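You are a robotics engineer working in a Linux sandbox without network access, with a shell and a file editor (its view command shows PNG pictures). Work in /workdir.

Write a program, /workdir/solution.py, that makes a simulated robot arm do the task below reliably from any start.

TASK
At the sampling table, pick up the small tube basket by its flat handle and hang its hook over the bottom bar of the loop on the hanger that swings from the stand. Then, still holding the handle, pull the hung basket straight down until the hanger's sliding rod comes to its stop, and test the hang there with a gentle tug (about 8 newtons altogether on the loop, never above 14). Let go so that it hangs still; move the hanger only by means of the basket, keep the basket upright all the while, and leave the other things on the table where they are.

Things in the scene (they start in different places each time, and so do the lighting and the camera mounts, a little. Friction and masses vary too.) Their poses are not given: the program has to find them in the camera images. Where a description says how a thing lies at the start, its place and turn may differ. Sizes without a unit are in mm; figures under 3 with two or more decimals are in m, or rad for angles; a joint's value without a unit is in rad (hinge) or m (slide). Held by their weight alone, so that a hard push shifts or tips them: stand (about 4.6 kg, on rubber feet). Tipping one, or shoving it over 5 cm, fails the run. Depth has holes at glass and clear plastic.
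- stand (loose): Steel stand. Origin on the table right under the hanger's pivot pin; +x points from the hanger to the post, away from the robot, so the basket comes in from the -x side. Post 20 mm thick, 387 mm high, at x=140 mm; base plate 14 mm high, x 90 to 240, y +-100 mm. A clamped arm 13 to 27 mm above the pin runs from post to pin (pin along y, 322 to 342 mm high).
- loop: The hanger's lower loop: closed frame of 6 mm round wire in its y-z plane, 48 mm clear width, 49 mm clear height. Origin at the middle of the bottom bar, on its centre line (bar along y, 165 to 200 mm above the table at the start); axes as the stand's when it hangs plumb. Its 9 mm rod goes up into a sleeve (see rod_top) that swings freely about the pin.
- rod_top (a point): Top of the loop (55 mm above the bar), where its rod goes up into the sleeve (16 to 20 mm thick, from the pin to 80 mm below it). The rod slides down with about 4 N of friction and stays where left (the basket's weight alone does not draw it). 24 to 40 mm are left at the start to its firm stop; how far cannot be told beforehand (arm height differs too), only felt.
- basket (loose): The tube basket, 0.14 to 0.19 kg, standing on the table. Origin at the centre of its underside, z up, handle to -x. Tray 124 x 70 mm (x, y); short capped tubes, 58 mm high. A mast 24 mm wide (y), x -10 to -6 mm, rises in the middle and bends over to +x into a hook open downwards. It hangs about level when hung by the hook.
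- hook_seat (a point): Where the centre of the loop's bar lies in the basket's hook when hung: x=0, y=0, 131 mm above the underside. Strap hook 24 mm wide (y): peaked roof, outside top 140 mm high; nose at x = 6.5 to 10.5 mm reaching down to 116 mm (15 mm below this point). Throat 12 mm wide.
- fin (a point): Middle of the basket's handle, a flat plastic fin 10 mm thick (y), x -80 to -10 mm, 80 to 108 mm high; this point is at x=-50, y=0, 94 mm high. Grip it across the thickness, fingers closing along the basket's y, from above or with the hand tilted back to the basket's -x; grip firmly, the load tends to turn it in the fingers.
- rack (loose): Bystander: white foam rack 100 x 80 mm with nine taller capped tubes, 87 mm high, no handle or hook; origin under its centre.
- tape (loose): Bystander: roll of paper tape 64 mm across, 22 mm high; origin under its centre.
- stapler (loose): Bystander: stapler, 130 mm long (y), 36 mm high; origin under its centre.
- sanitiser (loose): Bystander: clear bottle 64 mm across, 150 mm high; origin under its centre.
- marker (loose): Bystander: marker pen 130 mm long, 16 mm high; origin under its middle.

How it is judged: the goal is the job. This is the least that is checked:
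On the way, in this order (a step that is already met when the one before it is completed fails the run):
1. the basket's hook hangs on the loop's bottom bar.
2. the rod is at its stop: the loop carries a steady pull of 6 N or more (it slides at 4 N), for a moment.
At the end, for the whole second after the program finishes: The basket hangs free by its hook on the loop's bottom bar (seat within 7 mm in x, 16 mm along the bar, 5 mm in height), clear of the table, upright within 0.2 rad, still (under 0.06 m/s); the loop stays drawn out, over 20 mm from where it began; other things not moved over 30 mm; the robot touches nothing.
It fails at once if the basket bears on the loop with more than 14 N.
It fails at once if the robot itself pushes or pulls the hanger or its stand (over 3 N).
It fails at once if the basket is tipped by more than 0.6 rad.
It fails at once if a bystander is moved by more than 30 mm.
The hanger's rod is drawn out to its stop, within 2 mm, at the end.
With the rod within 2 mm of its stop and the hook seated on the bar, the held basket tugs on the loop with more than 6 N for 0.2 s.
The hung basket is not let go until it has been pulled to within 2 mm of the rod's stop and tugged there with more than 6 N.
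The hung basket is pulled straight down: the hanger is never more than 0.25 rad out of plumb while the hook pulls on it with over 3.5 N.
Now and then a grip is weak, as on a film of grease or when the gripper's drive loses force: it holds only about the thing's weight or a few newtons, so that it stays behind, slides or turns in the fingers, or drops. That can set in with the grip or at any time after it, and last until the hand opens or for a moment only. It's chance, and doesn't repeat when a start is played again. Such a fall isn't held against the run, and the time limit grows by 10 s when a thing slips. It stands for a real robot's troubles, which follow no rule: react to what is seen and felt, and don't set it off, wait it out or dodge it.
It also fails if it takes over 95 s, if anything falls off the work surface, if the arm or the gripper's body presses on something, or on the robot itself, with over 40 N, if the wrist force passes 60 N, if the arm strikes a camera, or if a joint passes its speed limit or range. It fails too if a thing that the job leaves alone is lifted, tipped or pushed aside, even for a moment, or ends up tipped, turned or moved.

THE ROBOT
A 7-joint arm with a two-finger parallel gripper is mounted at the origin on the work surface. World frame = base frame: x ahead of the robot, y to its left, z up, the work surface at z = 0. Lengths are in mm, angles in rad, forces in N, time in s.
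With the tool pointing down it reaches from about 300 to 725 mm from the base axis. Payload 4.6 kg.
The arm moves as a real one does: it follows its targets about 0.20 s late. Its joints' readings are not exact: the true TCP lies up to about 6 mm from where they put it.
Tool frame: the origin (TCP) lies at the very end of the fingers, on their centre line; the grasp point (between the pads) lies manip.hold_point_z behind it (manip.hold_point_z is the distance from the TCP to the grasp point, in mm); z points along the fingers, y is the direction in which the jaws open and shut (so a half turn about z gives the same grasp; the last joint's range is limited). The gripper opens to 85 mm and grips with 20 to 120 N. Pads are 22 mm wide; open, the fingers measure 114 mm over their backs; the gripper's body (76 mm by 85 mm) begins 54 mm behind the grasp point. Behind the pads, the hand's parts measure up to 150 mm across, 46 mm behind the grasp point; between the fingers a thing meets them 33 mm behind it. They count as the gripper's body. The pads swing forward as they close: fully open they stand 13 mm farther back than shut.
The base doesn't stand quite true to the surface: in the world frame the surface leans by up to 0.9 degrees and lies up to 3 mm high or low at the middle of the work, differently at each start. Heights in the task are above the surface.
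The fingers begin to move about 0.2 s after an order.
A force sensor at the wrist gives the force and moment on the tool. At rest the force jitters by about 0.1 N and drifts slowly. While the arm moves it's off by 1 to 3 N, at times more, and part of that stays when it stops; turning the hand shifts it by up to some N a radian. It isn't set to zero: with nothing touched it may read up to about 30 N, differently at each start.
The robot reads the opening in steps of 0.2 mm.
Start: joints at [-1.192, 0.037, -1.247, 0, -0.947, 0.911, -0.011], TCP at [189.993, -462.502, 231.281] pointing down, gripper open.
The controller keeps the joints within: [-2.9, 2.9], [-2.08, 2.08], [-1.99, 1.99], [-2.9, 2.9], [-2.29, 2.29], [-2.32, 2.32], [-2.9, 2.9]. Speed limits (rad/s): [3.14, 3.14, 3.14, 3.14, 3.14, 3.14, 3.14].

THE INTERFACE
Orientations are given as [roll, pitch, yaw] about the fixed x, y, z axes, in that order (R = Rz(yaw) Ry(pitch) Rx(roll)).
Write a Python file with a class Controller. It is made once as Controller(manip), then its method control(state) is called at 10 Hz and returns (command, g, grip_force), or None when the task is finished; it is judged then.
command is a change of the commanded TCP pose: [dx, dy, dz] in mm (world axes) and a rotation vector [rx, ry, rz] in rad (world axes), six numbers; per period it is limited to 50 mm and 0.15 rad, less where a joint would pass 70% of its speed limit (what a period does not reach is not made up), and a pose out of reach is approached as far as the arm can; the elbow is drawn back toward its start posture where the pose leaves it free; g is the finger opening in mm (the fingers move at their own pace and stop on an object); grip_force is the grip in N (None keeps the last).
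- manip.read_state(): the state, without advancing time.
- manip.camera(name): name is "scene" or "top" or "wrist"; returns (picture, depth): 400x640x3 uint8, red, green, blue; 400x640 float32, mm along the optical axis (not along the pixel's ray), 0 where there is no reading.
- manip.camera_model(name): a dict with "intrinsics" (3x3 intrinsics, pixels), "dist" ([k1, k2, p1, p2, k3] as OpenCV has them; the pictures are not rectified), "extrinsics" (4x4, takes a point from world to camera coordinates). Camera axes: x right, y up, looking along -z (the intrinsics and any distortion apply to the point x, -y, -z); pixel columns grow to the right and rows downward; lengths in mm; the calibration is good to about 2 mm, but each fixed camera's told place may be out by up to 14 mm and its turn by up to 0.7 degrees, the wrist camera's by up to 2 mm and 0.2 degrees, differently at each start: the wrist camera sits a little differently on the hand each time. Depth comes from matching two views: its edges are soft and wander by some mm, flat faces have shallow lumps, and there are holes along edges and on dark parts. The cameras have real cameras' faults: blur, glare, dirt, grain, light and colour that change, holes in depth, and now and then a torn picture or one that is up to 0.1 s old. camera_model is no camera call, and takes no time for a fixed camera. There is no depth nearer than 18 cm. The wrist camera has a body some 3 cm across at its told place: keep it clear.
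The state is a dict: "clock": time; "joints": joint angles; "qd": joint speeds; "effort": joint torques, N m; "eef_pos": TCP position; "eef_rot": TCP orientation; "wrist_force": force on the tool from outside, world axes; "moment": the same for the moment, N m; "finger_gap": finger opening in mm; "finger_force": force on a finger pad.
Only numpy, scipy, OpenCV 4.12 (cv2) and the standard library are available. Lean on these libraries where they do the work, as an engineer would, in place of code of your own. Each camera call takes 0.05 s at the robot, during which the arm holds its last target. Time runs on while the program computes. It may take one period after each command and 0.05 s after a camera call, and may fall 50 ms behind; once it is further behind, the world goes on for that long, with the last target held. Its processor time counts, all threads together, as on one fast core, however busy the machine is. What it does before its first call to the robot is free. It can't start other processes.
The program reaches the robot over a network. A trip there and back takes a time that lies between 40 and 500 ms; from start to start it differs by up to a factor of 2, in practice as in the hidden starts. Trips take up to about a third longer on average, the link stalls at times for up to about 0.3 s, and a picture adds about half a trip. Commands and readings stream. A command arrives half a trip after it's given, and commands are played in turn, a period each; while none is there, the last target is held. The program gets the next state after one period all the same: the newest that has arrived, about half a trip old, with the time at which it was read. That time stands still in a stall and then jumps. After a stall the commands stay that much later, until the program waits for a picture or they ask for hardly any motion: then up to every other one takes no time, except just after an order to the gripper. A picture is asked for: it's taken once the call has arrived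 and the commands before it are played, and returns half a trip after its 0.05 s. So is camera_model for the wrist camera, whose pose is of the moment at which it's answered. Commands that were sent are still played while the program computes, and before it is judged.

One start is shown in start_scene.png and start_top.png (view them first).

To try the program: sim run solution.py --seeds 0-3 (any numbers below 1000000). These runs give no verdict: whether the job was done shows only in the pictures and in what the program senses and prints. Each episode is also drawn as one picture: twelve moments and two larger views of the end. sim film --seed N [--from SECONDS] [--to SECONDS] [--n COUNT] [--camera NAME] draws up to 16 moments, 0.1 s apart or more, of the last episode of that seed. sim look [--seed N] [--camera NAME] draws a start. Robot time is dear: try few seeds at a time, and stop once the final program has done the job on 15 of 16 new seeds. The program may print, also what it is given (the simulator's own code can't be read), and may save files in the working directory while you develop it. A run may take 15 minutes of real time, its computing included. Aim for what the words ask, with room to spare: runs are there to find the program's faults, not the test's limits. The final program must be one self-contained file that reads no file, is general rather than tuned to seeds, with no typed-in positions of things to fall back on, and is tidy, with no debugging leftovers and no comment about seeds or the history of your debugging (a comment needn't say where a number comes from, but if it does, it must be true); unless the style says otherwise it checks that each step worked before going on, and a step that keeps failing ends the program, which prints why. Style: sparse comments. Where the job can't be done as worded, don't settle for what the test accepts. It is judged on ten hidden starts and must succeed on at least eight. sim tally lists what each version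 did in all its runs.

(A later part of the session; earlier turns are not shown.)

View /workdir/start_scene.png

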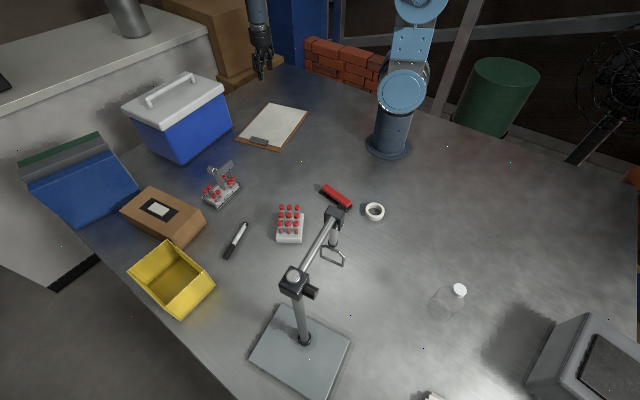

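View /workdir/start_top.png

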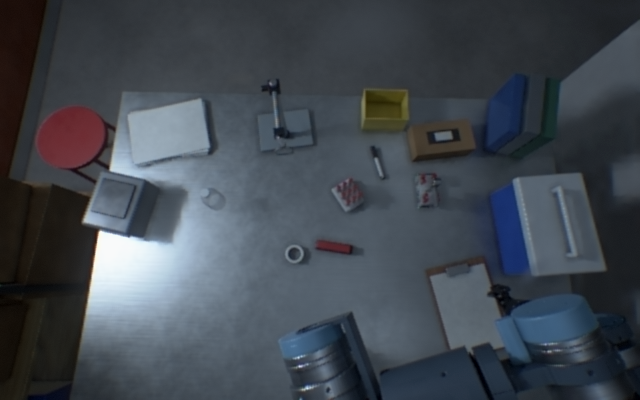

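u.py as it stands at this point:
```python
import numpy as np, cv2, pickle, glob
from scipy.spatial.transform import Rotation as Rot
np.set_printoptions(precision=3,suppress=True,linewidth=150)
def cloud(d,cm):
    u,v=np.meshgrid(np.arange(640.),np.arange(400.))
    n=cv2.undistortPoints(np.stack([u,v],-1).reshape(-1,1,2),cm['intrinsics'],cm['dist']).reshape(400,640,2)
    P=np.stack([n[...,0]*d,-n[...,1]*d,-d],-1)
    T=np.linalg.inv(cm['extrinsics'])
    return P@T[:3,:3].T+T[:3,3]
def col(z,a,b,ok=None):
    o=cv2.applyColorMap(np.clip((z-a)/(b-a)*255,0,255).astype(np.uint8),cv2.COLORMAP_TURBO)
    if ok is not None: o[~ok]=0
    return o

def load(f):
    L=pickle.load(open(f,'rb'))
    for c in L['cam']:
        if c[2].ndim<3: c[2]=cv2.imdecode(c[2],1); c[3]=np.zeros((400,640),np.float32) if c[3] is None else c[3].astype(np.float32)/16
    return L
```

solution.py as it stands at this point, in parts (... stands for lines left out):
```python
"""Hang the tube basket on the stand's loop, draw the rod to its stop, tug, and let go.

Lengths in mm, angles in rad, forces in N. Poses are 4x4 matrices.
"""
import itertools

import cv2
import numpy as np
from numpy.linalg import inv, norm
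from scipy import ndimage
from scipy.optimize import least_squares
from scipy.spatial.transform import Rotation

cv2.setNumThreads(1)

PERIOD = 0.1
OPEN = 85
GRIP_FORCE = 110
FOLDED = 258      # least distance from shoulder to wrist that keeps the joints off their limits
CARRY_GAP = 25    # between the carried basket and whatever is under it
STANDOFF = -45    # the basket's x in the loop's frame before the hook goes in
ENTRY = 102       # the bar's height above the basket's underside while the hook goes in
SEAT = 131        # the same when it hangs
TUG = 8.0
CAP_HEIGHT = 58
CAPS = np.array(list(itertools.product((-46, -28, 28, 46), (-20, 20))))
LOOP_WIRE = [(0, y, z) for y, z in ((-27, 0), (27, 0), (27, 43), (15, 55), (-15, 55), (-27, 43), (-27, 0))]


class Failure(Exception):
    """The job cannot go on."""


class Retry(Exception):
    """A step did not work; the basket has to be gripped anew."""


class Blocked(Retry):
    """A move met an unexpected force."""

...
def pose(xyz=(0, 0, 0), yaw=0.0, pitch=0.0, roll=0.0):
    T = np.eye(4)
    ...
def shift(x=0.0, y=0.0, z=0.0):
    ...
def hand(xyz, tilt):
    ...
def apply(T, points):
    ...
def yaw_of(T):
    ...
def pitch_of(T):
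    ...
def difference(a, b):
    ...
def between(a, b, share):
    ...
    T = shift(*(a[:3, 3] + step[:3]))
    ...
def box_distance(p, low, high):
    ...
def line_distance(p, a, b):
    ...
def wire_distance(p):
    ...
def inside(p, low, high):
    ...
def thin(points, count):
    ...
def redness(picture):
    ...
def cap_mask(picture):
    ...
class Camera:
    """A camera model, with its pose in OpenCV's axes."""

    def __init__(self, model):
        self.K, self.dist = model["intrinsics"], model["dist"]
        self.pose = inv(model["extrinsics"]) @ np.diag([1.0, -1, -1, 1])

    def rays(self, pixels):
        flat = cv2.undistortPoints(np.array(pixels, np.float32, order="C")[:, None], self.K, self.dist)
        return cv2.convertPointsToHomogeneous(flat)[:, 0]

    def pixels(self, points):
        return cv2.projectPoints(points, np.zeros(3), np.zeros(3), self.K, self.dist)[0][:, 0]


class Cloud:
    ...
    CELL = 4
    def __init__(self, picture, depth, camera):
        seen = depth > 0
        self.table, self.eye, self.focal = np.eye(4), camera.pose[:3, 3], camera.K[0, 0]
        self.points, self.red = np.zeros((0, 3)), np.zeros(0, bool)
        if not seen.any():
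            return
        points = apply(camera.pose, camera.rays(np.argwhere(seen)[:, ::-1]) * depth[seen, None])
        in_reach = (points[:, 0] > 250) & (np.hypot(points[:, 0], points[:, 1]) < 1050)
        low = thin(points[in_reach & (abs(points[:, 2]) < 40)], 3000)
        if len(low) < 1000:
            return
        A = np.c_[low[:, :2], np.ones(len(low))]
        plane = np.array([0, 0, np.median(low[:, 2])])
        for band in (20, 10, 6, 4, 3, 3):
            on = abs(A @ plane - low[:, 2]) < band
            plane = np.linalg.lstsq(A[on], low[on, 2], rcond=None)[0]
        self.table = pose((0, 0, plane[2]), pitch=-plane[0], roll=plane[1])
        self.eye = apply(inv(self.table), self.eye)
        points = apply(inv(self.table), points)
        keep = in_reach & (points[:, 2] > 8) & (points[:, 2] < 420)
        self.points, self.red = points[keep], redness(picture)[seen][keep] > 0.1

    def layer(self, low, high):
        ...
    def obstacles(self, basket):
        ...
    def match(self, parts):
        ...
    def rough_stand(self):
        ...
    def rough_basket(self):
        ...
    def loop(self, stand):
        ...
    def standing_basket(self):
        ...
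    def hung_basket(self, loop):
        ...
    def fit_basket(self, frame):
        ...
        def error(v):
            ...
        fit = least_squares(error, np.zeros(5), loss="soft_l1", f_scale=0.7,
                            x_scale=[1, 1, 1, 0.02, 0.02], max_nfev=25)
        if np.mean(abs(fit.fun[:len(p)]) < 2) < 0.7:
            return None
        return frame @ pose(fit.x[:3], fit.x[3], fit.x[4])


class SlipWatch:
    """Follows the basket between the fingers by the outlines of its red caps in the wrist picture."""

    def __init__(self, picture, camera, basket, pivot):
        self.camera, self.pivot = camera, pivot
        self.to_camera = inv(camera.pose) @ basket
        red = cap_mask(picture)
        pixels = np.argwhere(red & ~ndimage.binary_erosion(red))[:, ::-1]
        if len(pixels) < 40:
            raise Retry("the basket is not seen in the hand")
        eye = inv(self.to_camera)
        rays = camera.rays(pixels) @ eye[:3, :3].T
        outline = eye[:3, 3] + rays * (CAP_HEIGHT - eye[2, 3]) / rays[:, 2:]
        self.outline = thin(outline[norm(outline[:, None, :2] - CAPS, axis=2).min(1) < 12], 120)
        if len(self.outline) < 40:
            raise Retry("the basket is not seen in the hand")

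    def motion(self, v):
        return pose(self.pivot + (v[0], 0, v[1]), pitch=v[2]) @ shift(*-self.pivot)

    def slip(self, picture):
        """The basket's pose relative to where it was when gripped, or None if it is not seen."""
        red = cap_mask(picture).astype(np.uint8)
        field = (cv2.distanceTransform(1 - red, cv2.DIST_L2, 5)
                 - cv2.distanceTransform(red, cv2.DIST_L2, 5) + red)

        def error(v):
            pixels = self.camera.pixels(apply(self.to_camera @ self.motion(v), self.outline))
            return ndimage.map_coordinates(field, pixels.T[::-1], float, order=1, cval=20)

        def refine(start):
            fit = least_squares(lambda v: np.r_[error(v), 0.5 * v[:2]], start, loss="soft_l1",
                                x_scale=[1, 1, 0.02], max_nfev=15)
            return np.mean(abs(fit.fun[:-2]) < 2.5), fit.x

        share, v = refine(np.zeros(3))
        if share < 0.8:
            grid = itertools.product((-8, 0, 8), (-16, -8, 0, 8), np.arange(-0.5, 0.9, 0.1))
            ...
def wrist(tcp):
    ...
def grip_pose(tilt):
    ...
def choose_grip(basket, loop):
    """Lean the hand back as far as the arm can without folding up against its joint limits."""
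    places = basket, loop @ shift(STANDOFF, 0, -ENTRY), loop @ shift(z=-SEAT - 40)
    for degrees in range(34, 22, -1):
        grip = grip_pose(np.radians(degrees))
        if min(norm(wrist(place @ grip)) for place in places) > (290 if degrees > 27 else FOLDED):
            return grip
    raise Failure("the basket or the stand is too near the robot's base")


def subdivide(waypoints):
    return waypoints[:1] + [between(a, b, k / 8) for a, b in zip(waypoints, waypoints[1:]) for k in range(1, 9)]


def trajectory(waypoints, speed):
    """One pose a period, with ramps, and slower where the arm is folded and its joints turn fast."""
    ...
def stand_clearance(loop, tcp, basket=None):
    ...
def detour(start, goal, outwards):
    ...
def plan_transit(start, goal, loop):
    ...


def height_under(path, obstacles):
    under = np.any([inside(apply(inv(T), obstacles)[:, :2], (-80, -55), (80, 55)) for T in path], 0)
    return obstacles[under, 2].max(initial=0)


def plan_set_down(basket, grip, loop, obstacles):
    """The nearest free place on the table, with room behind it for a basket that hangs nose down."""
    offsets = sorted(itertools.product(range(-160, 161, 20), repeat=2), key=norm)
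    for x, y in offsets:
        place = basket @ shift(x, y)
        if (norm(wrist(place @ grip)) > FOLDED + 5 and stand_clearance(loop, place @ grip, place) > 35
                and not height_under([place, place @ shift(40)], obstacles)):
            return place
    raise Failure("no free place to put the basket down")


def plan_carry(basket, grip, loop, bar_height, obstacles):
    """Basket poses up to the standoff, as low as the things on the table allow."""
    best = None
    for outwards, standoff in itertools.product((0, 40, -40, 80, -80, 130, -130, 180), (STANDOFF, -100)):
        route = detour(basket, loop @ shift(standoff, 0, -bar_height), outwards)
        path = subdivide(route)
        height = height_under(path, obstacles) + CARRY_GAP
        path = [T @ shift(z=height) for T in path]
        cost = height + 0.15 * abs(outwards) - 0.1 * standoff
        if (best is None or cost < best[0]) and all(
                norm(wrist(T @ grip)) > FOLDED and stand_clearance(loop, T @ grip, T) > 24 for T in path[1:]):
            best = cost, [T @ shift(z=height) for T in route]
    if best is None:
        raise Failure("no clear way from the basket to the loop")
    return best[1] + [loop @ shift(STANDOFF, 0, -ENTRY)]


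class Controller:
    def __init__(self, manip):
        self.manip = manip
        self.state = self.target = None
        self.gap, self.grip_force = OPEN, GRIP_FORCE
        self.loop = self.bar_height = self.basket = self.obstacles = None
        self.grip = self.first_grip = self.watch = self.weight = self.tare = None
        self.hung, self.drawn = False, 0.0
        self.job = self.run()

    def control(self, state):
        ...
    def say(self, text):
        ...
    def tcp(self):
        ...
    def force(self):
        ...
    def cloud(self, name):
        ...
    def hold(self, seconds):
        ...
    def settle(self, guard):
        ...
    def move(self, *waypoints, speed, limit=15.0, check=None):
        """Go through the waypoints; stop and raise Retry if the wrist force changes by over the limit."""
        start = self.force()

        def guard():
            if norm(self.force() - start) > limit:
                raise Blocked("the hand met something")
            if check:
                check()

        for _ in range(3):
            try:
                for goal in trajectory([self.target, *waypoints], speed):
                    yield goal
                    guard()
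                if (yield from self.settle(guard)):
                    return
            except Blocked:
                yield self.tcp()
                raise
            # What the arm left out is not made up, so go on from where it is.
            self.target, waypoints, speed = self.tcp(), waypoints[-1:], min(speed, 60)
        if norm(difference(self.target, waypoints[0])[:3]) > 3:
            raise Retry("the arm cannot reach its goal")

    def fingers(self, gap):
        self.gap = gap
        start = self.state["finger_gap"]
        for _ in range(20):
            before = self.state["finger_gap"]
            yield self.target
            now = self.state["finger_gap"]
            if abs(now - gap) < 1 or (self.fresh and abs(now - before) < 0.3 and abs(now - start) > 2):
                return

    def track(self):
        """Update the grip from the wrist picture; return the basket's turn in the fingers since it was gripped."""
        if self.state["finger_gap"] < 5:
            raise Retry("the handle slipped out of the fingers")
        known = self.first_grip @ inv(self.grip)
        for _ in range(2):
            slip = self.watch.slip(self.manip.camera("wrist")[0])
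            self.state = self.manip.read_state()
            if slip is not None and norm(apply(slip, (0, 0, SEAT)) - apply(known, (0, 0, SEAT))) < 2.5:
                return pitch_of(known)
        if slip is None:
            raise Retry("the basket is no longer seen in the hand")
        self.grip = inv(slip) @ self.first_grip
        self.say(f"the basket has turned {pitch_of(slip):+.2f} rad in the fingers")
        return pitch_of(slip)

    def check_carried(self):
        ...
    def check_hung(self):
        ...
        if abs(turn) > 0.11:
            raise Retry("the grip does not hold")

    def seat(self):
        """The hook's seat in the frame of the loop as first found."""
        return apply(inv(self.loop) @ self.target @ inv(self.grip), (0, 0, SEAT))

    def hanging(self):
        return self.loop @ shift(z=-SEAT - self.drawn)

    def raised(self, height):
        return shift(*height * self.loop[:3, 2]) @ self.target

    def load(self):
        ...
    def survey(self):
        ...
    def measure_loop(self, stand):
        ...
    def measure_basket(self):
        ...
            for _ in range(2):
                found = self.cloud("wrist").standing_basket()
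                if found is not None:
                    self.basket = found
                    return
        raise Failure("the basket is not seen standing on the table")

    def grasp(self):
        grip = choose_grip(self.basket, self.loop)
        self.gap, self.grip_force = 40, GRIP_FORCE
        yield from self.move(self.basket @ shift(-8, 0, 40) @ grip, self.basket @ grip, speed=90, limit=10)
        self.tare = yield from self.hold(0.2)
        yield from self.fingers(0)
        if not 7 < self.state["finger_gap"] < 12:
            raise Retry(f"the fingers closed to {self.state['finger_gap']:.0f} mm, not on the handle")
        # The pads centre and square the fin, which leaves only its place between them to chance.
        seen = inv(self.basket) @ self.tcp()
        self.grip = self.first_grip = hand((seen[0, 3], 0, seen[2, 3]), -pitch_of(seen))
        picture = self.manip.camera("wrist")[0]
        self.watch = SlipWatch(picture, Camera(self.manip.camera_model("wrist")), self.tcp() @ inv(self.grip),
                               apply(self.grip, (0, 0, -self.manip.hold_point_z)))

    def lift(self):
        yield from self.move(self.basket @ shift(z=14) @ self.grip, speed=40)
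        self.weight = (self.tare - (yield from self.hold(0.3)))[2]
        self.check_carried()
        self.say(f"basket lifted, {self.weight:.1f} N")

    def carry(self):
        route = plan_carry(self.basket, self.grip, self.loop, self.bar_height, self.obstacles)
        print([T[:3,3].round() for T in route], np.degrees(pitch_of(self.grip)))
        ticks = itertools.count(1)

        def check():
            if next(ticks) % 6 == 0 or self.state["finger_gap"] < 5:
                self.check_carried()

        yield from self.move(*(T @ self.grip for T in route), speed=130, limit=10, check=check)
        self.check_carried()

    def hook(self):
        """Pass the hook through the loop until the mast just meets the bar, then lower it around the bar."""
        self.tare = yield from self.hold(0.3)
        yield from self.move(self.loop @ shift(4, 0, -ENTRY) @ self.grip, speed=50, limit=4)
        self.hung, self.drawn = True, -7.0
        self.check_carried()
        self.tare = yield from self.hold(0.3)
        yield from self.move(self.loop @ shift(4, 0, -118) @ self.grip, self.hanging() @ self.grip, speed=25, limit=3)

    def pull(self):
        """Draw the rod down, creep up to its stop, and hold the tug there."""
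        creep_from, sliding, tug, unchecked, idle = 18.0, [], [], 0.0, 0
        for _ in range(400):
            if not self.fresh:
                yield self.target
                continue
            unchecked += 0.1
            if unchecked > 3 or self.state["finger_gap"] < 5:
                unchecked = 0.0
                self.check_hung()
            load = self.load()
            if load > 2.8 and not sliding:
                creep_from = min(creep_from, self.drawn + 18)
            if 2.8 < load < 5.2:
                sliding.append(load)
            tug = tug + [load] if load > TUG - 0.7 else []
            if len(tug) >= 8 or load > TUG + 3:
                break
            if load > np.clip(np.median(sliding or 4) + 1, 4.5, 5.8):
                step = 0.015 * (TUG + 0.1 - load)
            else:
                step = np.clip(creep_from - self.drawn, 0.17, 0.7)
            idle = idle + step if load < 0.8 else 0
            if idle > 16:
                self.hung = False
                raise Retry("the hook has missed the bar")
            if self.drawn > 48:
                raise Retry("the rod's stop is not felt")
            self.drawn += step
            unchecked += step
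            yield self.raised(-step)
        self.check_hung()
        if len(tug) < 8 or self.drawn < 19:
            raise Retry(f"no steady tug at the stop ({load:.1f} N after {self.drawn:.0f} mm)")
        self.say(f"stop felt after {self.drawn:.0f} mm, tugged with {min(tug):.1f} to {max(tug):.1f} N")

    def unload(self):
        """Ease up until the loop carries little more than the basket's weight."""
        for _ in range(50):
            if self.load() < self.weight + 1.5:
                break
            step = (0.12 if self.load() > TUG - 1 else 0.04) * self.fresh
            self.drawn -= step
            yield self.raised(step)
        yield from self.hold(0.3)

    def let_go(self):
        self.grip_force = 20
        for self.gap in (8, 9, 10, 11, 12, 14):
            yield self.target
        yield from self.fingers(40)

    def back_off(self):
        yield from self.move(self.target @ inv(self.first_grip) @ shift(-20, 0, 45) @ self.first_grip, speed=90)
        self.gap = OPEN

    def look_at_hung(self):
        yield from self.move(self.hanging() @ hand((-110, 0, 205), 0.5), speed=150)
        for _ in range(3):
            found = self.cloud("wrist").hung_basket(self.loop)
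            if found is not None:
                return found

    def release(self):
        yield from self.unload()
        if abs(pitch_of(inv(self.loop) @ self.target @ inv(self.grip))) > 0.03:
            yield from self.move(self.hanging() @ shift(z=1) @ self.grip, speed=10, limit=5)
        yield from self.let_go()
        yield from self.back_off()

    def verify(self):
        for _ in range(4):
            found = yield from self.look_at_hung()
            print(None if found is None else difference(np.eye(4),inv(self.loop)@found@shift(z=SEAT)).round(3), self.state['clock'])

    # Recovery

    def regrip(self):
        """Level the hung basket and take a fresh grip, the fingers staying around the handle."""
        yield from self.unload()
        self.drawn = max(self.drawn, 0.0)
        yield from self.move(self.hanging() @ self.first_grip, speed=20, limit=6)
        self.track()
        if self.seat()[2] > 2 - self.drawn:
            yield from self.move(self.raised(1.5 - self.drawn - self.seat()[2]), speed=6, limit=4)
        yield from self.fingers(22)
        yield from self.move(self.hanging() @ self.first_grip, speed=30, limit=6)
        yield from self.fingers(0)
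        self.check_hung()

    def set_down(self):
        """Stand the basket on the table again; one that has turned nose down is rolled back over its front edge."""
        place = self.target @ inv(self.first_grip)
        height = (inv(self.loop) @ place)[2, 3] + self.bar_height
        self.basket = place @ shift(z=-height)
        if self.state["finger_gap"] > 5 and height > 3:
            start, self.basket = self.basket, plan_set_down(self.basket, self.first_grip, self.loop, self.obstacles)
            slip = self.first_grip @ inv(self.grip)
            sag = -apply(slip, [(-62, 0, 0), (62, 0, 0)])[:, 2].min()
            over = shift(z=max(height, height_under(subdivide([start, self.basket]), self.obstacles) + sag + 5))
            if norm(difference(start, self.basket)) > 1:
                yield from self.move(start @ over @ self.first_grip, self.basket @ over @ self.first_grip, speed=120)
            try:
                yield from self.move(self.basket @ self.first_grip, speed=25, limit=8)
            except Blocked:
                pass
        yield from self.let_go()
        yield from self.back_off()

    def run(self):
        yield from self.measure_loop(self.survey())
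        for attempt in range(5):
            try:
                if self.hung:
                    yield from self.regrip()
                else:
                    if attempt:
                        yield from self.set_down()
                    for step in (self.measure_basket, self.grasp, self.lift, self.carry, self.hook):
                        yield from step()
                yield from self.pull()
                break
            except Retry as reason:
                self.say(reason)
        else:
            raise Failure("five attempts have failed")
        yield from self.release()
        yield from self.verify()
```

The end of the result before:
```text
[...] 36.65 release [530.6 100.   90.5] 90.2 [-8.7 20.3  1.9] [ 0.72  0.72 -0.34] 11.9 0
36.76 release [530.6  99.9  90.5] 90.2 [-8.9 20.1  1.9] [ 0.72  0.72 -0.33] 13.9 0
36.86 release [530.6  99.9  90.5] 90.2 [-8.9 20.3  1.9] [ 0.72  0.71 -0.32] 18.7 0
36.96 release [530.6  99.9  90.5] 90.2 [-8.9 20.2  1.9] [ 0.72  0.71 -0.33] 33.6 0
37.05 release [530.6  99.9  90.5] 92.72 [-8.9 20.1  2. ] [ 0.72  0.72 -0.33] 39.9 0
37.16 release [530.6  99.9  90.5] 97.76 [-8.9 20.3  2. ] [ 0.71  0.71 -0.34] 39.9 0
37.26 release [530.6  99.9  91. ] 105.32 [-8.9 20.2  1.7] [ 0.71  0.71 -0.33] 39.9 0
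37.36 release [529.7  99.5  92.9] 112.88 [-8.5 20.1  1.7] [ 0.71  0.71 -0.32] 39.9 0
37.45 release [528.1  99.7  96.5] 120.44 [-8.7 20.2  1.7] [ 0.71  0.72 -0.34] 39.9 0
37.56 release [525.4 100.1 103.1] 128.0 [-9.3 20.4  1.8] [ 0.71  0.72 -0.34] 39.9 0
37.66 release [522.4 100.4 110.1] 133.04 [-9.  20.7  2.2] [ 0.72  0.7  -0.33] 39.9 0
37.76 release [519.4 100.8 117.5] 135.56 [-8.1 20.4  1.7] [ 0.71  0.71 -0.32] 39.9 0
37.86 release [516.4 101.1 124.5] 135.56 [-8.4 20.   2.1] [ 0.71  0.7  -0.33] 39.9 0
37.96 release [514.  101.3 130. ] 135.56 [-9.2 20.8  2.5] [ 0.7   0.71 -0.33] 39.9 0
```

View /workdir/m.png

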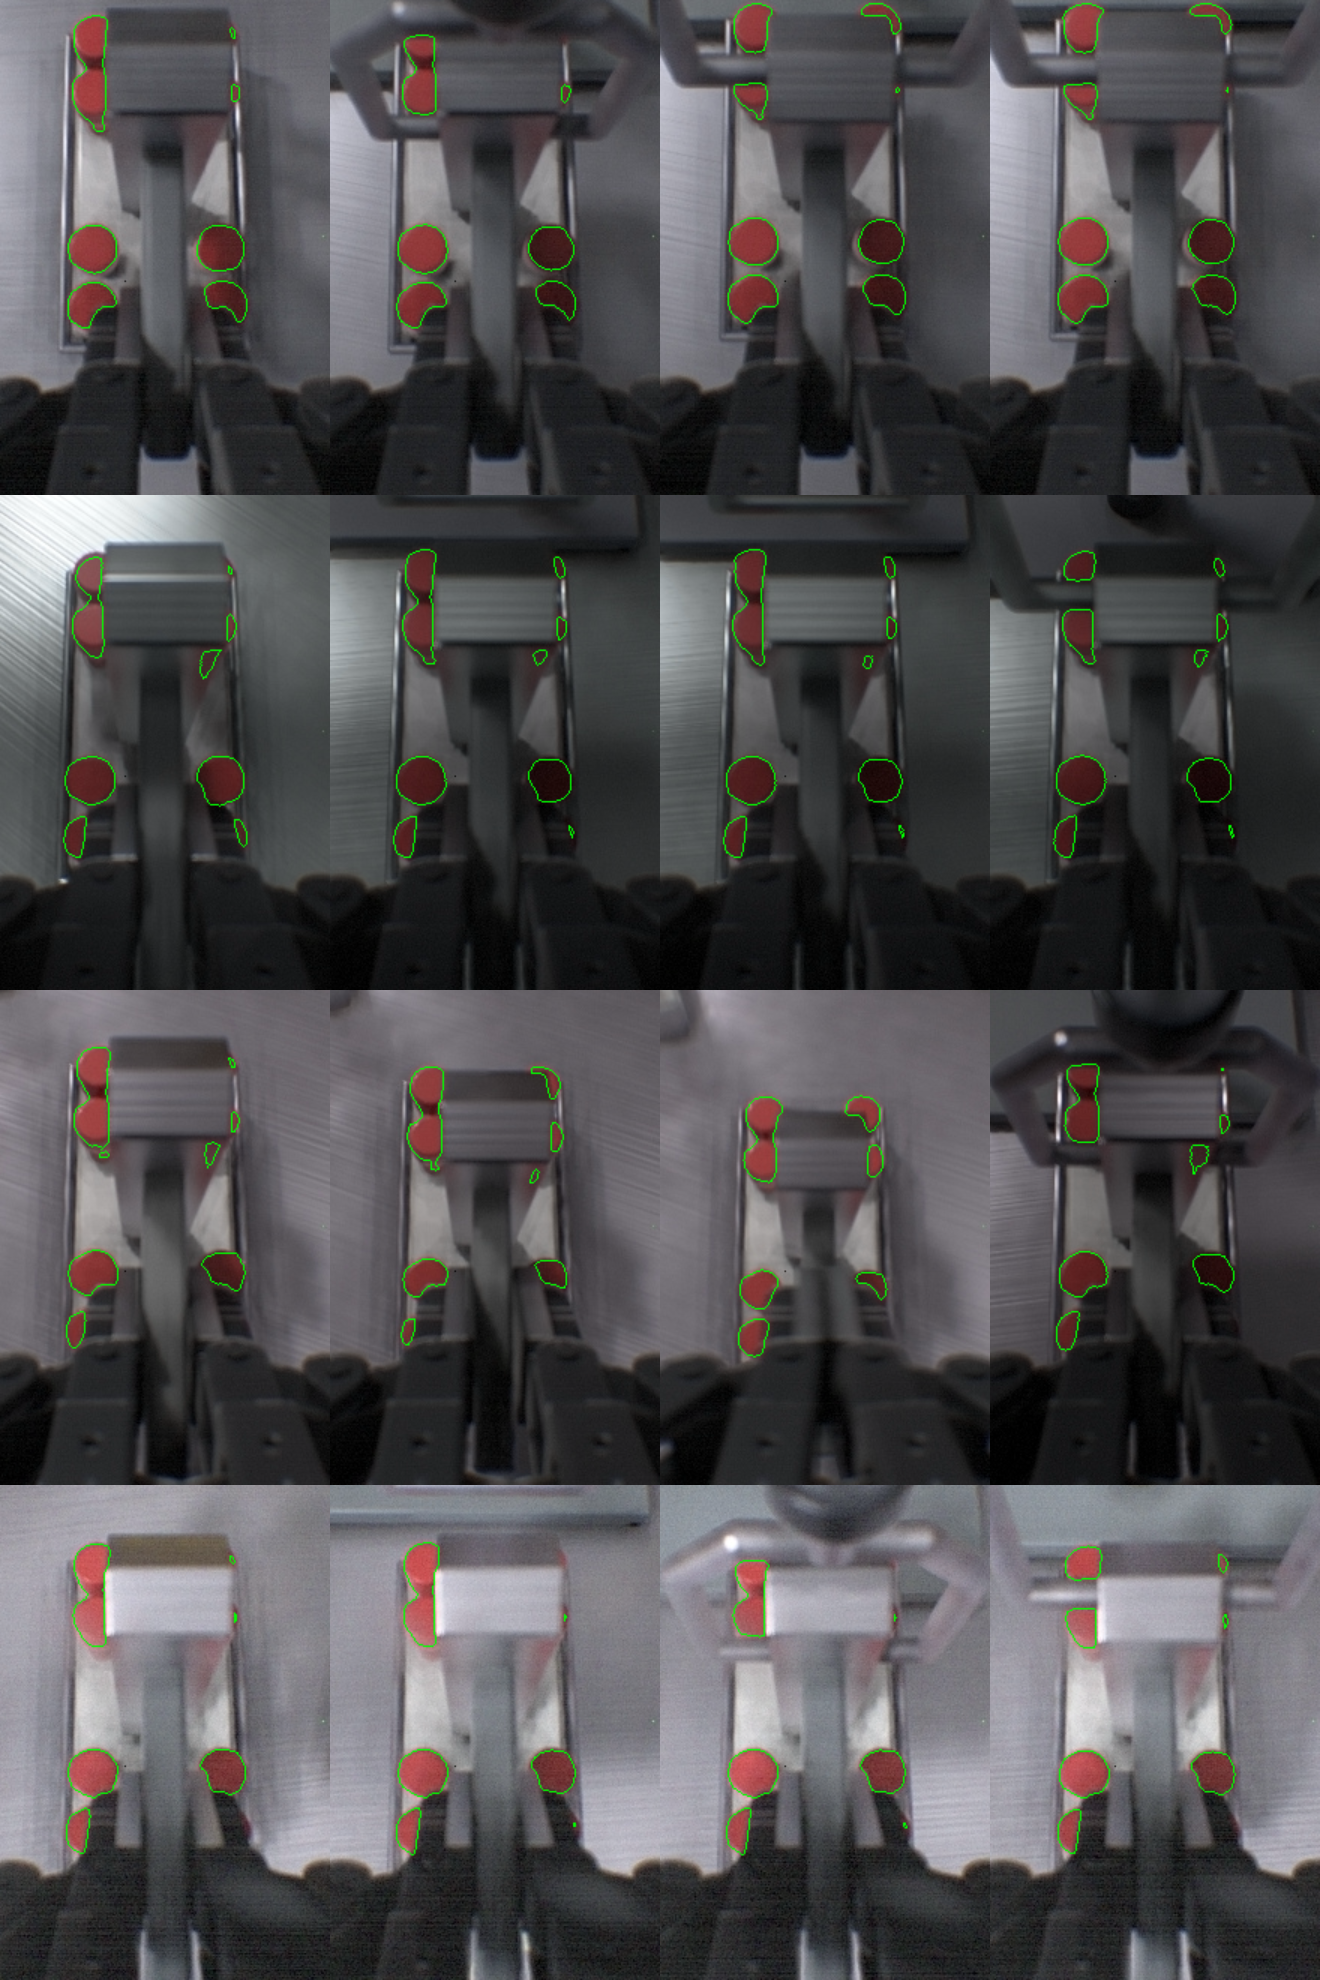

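```bash
cd /workdir; python3 - <<'E'
s=open('p_vision.py').read()
a=s.index('class SlipWatch')
s=s[:a]+'''class SlipWatch:
    """Sees the basket turn between the fingers, by the outlines of its red caps in the wrist picture.

    Sliding shifts the caps in much the same way, so it reads as a turn too.
    """

    TURNS = np.arange(-0.5, 0.8, 0.005)

    def __init__(self, picture, camera, basket, pivot):
        self.pivot = pivot
        red = cap_mask(picture)
        pixels = np.argwhere(red & ~ndimage.binary_erosion(red))[:, ::-1]
        eye = inv(basket) @ camera.pose
        rays = camera.rays(pixels) @ eye[:3, :3].T
        outline = eye[:3, 3] + rays * (CAP_HEIGHT - eye[2, 3]) / rays[:, 2:]
        outline = thin(outline[norm(outline[:, None, :2] - CAPS, axis=2).min(1) < 12], 150)
        if len(outline) < 40:
            raise Retry("the basket is not seen in the hand")
        turned = np.vstack([apply(inv(eye) @ self.motion(turn), outline) for turn in self.TURNS])
        self.expected = camera.pixels(turned).T[::-1].reshape(2, len(self.TURNS), -1)

    def motion(self, turn):
        return pose(self.pivot, pitch=turn) @ shift(*-self.pivot)

    def turn(self, picture):
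        """The turn since the first picture, nose down positive, or None if the basket is not seen."""
        red = cap_mask(picture)
        off_outline = (~red | ndimage.binary_erosion(red)).astype(np.uint8)
        distance = cv2.distanceTransform(off_outline, cv2.DIST_L2, 5).clip(0, 20)
        score = np.exp(-(ndimage.map_coordinates(distance, self.expected, order=1, cval=20) / 2.5) ** 2).mean(1)
        return self.TURNS[score.argmax()] if score.max() > 0.35 else None
'''
s=s.replace('''    def rays(self, pixels):
''','''    def rays(self, pixels):
        if not len(pixels):
            return np.zeros((0, 3))
''').replace('''        if not seen.any():
            return
''','')
s=s.replace("TUG = 8.0\n","TUG = 8.0\nWEIGHT = 1.6\n").replace("CARRY_GAP = 25","CARRY_GAP = 22")
s=s.replace('''class Retry(Exception):''','''class Retry(Failure):''')
open('p_vision.py','w').write(s)

s=open('p_ctrl.py').read()
def sub(name,nxt,new):
    global s
    a=s.index(name); b=s.index(nxt,a+5) if nxt else len(s)
    s=s[:a]+new+s[b:]
s=s.replace("-64, -49)","-64, -51)")
sub('    for degrees in range(34','def subdivide','''    for degrees in (*range(34, 22, -1), 38, 42, 46, 50):
        grip = grip_pose(np.radians(degrees))
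        if (min(norm(wrist(place @ grip)) for place in places) > (290 if 27 < degrees < 35 else FOLDED)
                and stand_clearance(loop, basket @ grip) > 18):
            return grip
    raise Failure("the basket is too near the robot's base or the stand to be gripped")


''')
s=s.replace('''        if (norm(wrist(place @ grip)) > FOLDED + 5 and stand_clearance(loop, place @ grip, place) > 35
                and not height_under([place, place @ shift(40)], obstacles)):''','''        descent = (place @ shift(z=height) for height in (0, 35, 70, 105))
        if (norm(wrist(place @ grip)) > FOLDED and not height_under([place], obstacles)
                and all(stand_clearance(loop, T @ grip, T) > 20 for T in descent)):''').replace("The nearest free place on the table, with room behind it for a basket that hangs nose down.","The nearest free place on the table.").replace("def plan_set_down(basket, grip,","def plan_set_down(basket, height, grip,").replace("for height in (0, 35, 70, 105))","for z in np.linspace(0, height, 4))").replace("descent = (place @ shift(z=height)","descent = (place @ shift(z=z)")
s=s.replace('''        if (best is None or cost < best[0]) and all(
                norm(wrist(T @ grip)) > FOLDED and stand_clearance(loop, T @ grip, T) > 24 for T in path[1:]):''','''        if (best is None or cost < best[0]) and all(
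                norm(wrist(T @ grip)) > FOLDED and stand_clearance(loop, T @ grip, T) > room for T in path[1:]):''')
s=s.replace('''    best = None
    for outwards''','''    best = None
    lifted = basket @ shift(z=CARRY_GAP)
    room = min(24, stand_clearance(loop, lifted @ grip, lifted) - 3)
    for outwards''')
s=s.replace('''        self.grip = self.first_grip = self.watch = self.weight = self.tare = None
        self.hung, self.drawn = False, 0.0
''','''        self.grip = self.watch = self.tare = None
        self.fresh, self.hung, self.drawn, self.turn = True, False, 0.0, 0.0
''')
s=s.replace("stop and raise Retry if","stop if")
sub('    def track(self)','    def hanging(','''    def holding(self):
        return 6 < self.state["finger_gap"] < 12

    def gripping(self):
        return self.holding() and self.state["finger_force"] > 0.5 * GRIP_FORCE

    def seen_turn(self):
        """The basket's turn in the fingers; a change is believed only if a second picture shows one too."""
        for _ in range(2):
            turn = self.watch.turn(self.manip.camera("wrist")[0])
            self.state = self.manip.read_state()
            if turn is not None and abs(turn - self.turn) < 0.033:
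                return self.turn
        return turn

    def check_grip(self):
        if not self.gripping():
            raise Retry("the grip has lost its force" if self.holding() else "the handle has left the fingers")

    def check_carried(self):
        self.check_grip()
        if self.seen_turn() != 0:
            raise Retry("the basket has slipped in the fingers")

    def check_hung(self):
        turn = self.seen_turn()
        if turn is None:
            raise Retry("the basket is no longer seen in the hand")
        if turn != self.turn:
            self.say(f"the basket has turned {turn:+.2f} rad in the fingers")
            before, after = (apply(self.watch.motion(t), (0, 0, SEAT)) for t in (self.turn, turn))
            self.drawn -= after[2] - before[2]
            self.turn, self.grip_force = turn, 120
        if abs(turn) > 0.1:
            raise Retry("the grip does not hold the pull")

''')
sub('    def grasp(self)','    def carry(','''    def grasp(self):
        grip = choose_grip(self.basket, self.loop)
        self.gap = 40
        yield from self.move(self.basket @ shift(-8, 0, 40) @ grip, self.basket @ grip, speed=90, limit=10)
        yield from self.close()
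        self.check_grip()
        # The pads centre and square the fin, so only its place in their plane is taken from the camera.
        seen = inv(self.basket) @ self.tcp()
        self.grip, self.turn = hand((seen[0, 3], 0, seen[2, 3]), -pitch_of(seen)), 0.0
        self.start_watch()

    def close(self):
        self.grip_force = GRIP_FORCE
        for self.gap in np.minimum(self.gap, (24, 15, 12)):
            yield self.target
        self.gap = 0
        for _ in range(10):
            yield self.target
            if self.gripping():
                break
        yield self.target

    def start_watch(self):
        picture = self.manip.camera("wrist")[0]
        self.watch = SlipWatch(picture, Camera(self.manip.camera_model("wrist")), self.tcp() @ inv(self.grip),
                               apply(self.grip, (0, 0, -self.manip.hold_point_z)))

    def lift(self):
        yield from self.move(self.basket @ shift(z=16) @ self.grip, speed=40, check=self.check_grip)
        self.check_carried()
        self.say("basket lifted")

''')
s=s.replace("        print([T[:3,3].round() for T in route], np.degrees(pitch_of(self.grip)))\n","")
s=s.replace('''            if next(ticks) % 6 == 0 or self.state["finger_gap"] < 5:
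''','''            if next(ticks) % 6 == 0 or not self.gripping():
''')
sub('    def hook(self)',None,'''    def hook(self):
        """Pass the hook through the loop until the mast just meets the bar, then lower it around the bar."""
        standoff = self.target
        self.tare, self.drawn = (yield from self.hold(0.3)), -7.0
        try:
            yield from self.move(self.loop @ shift(4, 0, -ENTRY) @ self.grip, speed=50, limit=4, check=self.check_grip)
            self.check_carried()
        except Retry as reason:
            over_bar = (inv(self.loop) @ self.tcp() @ inv(self.grip))[0, 3] > -14
            self.hung = over_bar and not isinstance(reason, Blocked)
            if not self.hung and self.holding():
                yield from self.move(standoff, speed=60)
            raise
        self.hung = True
        self.tare = yield from self.hold(0.3)
        yield from self.move(self.loop @ shift(4, 0, -118) @ self.grip, self.hanging() @ self.grip,
                             speed=25, limit=5, check=self.check_grip)

    def pull(self):
        """Draw the rod down, creep up to its stop, and hold the tug there."""
        creep_from, sliding, tug, unchecked, slack = 18.0, [], [], 0.0, 0.0
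        for _ in range(400):
            if not self.fresh:
                yield self.target
                continue
            if not self.gripping():
                self.say("the grip has weakened; squeezing harder")
                self.grip_force, tug, unchecked = 120, [], np.inf
                yield from self.hold(0.5)
                self.check_grip()
            # A picture about every 3 mm, and every 3 s while standing still.
            if unchecked > 3:
                unchecked = 0.0
                self.check_hung()
            load = self.load()
            if load > 2.8 and not sliding:
                creep_from = min(creep_from, self.drawn + 18)
            if 2.8 < load < 5.2:
                sliding.append(load)
            tug = tug + [load] if TUG - 0.7 < load < TUG + 3 else []
            if len(tug) >= 8:
                break
            if load > TUG + 3:
                step = -0.4
            elif load > np.clip(np.median(sliding or 4) + 1, 4.5, 5.8):
                step = 0.015 * (TUG + 0.3 - load)
            else:
                step = np.clip(creep_from - self.drawn, 0.17, 0.7)
            slack = slack + step if load < 0.8 else 0.0
            if slack > 18:
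                self.hung = False
                yield from self.move(self.loop @ shift(0, 0, -ENTRY) @ self.grip,
                                     self.loop @ shift(STANDOFF, 0, -ENTRY) @ self.grip, speed=40, limit=5)
                raise Retry("the hook has missed the bar")
            if self.drawn > 48:
                raise Retry("the rod's stop is not felt")
            self.drawn += step
            unchecked += abs(step) + 0.1
            yield self.raised(-step)
        self.check_hung()
        if len(tug) < 8 or self.drawn < 19:
            raise Retry(f"no steady tug at the stop ({self.load():.1f} N after {self.drawn:.0f} mm)")
        self.say(f"stop felt after {self.drawn:.0f} mm, tugged with {min(tug):.1f} to {max(tug):.1f} N")

    def unload(self):
        """Ease up until the pull is off the loop."""
        for _ in range(40):
            if self.load() < WEIGHT + 2.5:
                break
            step = (0.12 if self.load() > TUG - 1 else 0.04) * self.fresh
            self.drawn -= step
            yield self.raised(step)
        yield from self.hold(0.3)

    def let_go(self):
        for self.gap in np.maximum(self.gap, (9, 10, 11, 12, 14)):
            yield self.target
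        yield from self.open_to(40)
        yield from self.move(self.raised(40) @ shift(-12, 0, -14), speed=90)
        self.gap = OPEN

    def release(self):
        yield from self.unload()
        if self.turn:
            level = self.hanging() @ shift(z=1) @ inv(self.watch.motion(self.turn)) @ self.grip
            with suppress(Blocked):
                yield from self.move(level, speed=5, limit=5)
        yield from self.let_go()

    def look_at_hung(self, patience):
        """Mean place of the hook's seat in the loop's first frame, tilt, and swing; None if nothing hangs."""
        yield from self.move(self.hanging() @ hand((-110, 0, 205), 0.5), speed=150)
        seen, until = [], self.state["clock"] + patience
        while self.state["clock"] < until:
            found = self.cloud("wrist").hung_basket(self.loop)
            yield self.target
            if found is None or (inv(self.loop) @ found)[2, 3] + self.bar_height < 4:
                until -= 1
                continue
            seen = seen[-3:] + [difference(np.eye(4), inv(self.loop) @ found)]
            if len(seen) == 4 and np.ptp(seen, axis=0)[0] < 6:
                break
        if len(seen) < 2:
            return None
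        mean = np.mean(seen, 0)
        seat = mean[:3] + Rotation.from_rotvec(mean[3:]).apply((0, 0, SEAT))
        return seat, norm(mean[3:5]), np.ptp(seen, axis=0)[0] / 2

    def verify(self):
        found = yield from self.look_at_hung(np.clip(90 - self.state["clock"], 1.5, 15))
        if found is None:
            raise Failure("the basket is not seen hanging on the loop")
        (x, y, z), tilt, swing = found
        summary = f"{-z:.0f} mm down, off centre by {x:.0f} and {y:.0f} mm, tilt {tilt:.2f} rad, swing {swing:.1f} mm"
        if abs(x) > 7 or abs(y) > 16 or z > -20 or tilt > 0.15 or swing > 6:
            raise Failure(f"the basket does not hang as it should: {summary}")
        self.say(f"done: the basket hangs {summary}")

    # Recovery

    def regrip(self):
        """Level the hung basket and take a fresh grip, the fingers staying around the handle if it is still there."""
        yield from self.unload()
        self.drawn = max(self.drawn, 0.0)
        if self.holding():
            with suppress(Blocked):
                yield from self.move(self.hanging() @ self.grip, speed=30, limit=5)
        else:
            yield from self.let_go()
            found = yield from self.look_at_hung(4)
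            if found is None:
                self.hung, self.basket = False, self.loop @ shift(z=-self.bar_height)
                return
            self.loop, self.drawn = self.loop @ shift(y=found[0][1]), -found[0][2]
            self.gap = 40
            yield from self.move(self.hanging() @ shift(-8, 0, 40) @ self.grip, self.hanging() @ self.grip,
                                 speed=90, limit=6)
        self.turn = 0.0
        # Each grip stops the swing where it is, so the basket comes nearer to level every time.
        for gap in (16, 22, 30, 30):
            yield from self.open_to(max(gap, self.gap))
            yield from self.close()
            if not self.holding() or (self.gripping() and self.seen_turn() == 0):
                break
        self.check_grip()
        self.start_watch()
        self.say("gripped the hung basket anew")

    def set_down(self):
        """Stand the basket on the table, if it is still in the hand, and let go of it."""
        if self.grip is not None:
            carried = self.target @ inv(self.grip)
            height = (inv(self.basket) @ carried)[2, 3]
            self.basket = start = carried @ shift(z=-height)
            if self.holding() and height > 18:
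                self.basket = plan_set_down(start, height, self.grip, self.loop, self.obstacles)
                if norm(difference(start, self.basket)) > 1:
                    # A basket that has swung nose down reaches 52 mm lower.
                    tallest = height_under(subdivide([start, self.basket]), self.obstacles)
                    over = shift(z=max(height, tallest + 55 if tallest else 0)) @ self.grip
                    yield from self.move(start @ over, self.basket @ over, speed=130)
            if self.holding():
                with suppress(Blocked):
                    yield from self.move(self.basket @ shift(z=2) @ self.grip, speed=30, limit=5)
        self.grip = None
        yield from self.let_go()

    def run(self):
        yield from self.measure_loop(self.survey())
        for _ in range(5):
            try:
                if self.hung:
                    yield from self.regrip()
                if not self.hung:
                    if self.gap < OPEN:
                        yield from self.set_down()
                    for step in (self.measure_basket, self.grasp, self.lift, self.carry, self.hook):
                        yield from step()
                yield from self.pull()
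                break
            except Retry as reason:
                self.say(reason)
        else:
            raise Failure("five attempts have failed")
        yield from self.release()
        yield from self.verify()
''')
sub('    def fingers(self','    def holding','''    def open_to(self, gap):
        self.gap = gap
        for _ in range(25):
            yield self.target
            if self.state["finger_gap"] > gap - 2:
                return
        raise Failure("the fingers do not open")

''')
open('p_ctrl.py','w').write(s)
s=open('p_vision.py').read().replace("import itertools\n","import itertools\nfrom contextlib import suppress\n"); open('p_vision.py','w').write(s)
E
cat p_vision.py p_ctrl.py > solution.py
cat > t4.py <<'E'
from u import *
from solution import *
import sys
for f in sys.argv[1:]:
    w=None;out=[]
    for c in load(f)['cam']:
        st=c[1]
        if c[5] in('grasp','regrip') and c[4] is not None and st['finger_gap']<12:
            T=pose(st['eef_pos'],*st['eef_rot'][::-1]); g=grip_pose(-pitch_of(T)); w=SlipWatch(c[2],Camera(c[4]),T@inv(g),apply(g,(0,0,-18.7))); out.append('|')
        elif w and c[4] is None:
            red=cap_mask(c[2]); d=cv2.distanceTransform((~red|ndimage.binary_erosion(red)).astype(np.uint8),2,5).clip(0,20)
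            sc=np.exp(-(ndimage.map_coordinates(d,w.expected,order=1,cval=20)/2.5)**2).mean(1)
            out.append('%s%d/%d'%(c[5][0],round(w.TURNS[sc.argmax()]*1000),sc.max()*100))
    print(f,*out)
E
python3 t4.py d/s* d/r649*
```

```text
d/s7405005320.pkl | l0/98 c0/97 c0/96 c0/96 c0/93 c0/93 c0/93 h5/85 h5/85 r0/88 r0/88 r10/80 p15/79 p10/80 p15/81 p10/80 p15/80 p15/81 p10/80 p10/80 p10/80 p10/80 p10/81 p10/80 p5/80
d/s7405025706.pkl | l75/52 l75/53 c130/24 c205/20 | l0/98 c0/97 c0/96 c0/92 c0/92 c5/93 c5/92 c0/91 c0/91 c0/91 c-5/90 c-5/90 h5/83 h5/83 p0/86 p0/86 p0/86 p0/84 p0/85 p-5/85 p0/86 p0/86 p0/85 p0/86 p-5/85 p-5/86 p-5/86 p-5/86 p-5/86 p-5/86 p0/86 p0/86 p-5/86 p-5/86
d/s7405027103.pkl | l0/96 c5/96 c0/91 c0/91 c0/91 h0/82 h0/83 r0/85 r0/85 r5/80 p-10/77 p-50/72 p-50/72 p-50/73 p-50/72 p-50/72 p-50/73 p-50/73 p-50/73 p-50/72 p-50/72 p-50/72 p-50/72 p-50/72 p-50/72 p-50/71 p-50/71
d/s7405062546.pkl | l0/98 c0/97 c0/84 c0/78 c5/78 c5/77 c5/79 c5/78 h0/78 h0/79 p5/71 p0/71 p0/72 p5/72 p-5/73 p-5/72 p-5/73 p-5/73 p-5/73 p-5/73 p-5/73 p-5/73 p-5/74 p-5/72 p0/73 p-5/72 p-5/72 p-5/72 p-5/72 p-5/72 p0/72 p0/72 p0/72 p0/72 p0/72 p0/72 p0/72 p-5/72 p-5/71
d/r6497383342.pkl | l0/98 c0/98 c0/97 c0/96 c0/96 c0/96 c5/95 c0/95 c0/95 h5/81 p0/88 p0/88 p0/89 p0/89 p0/89 p0/89 p0/89 p0/89 p0/89 p0/89 p0/89 p0/89 p-5/89 p0/89 p-5/89 p-10/88
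d/r6497383769.pkl | l0/98 c0/97 c5/94 c5/91 c5/91 c5/90 c0/84 c5/85 c0/85 c0/86 h5/76 h5/73 p5/77 p5/80 p0/79 p0/80 p-5/79 p5/75 p0/79 p0/79 p0/79 p0/79 p0/79 p-5/79 p0/78 p-5/79 p-5/80
```

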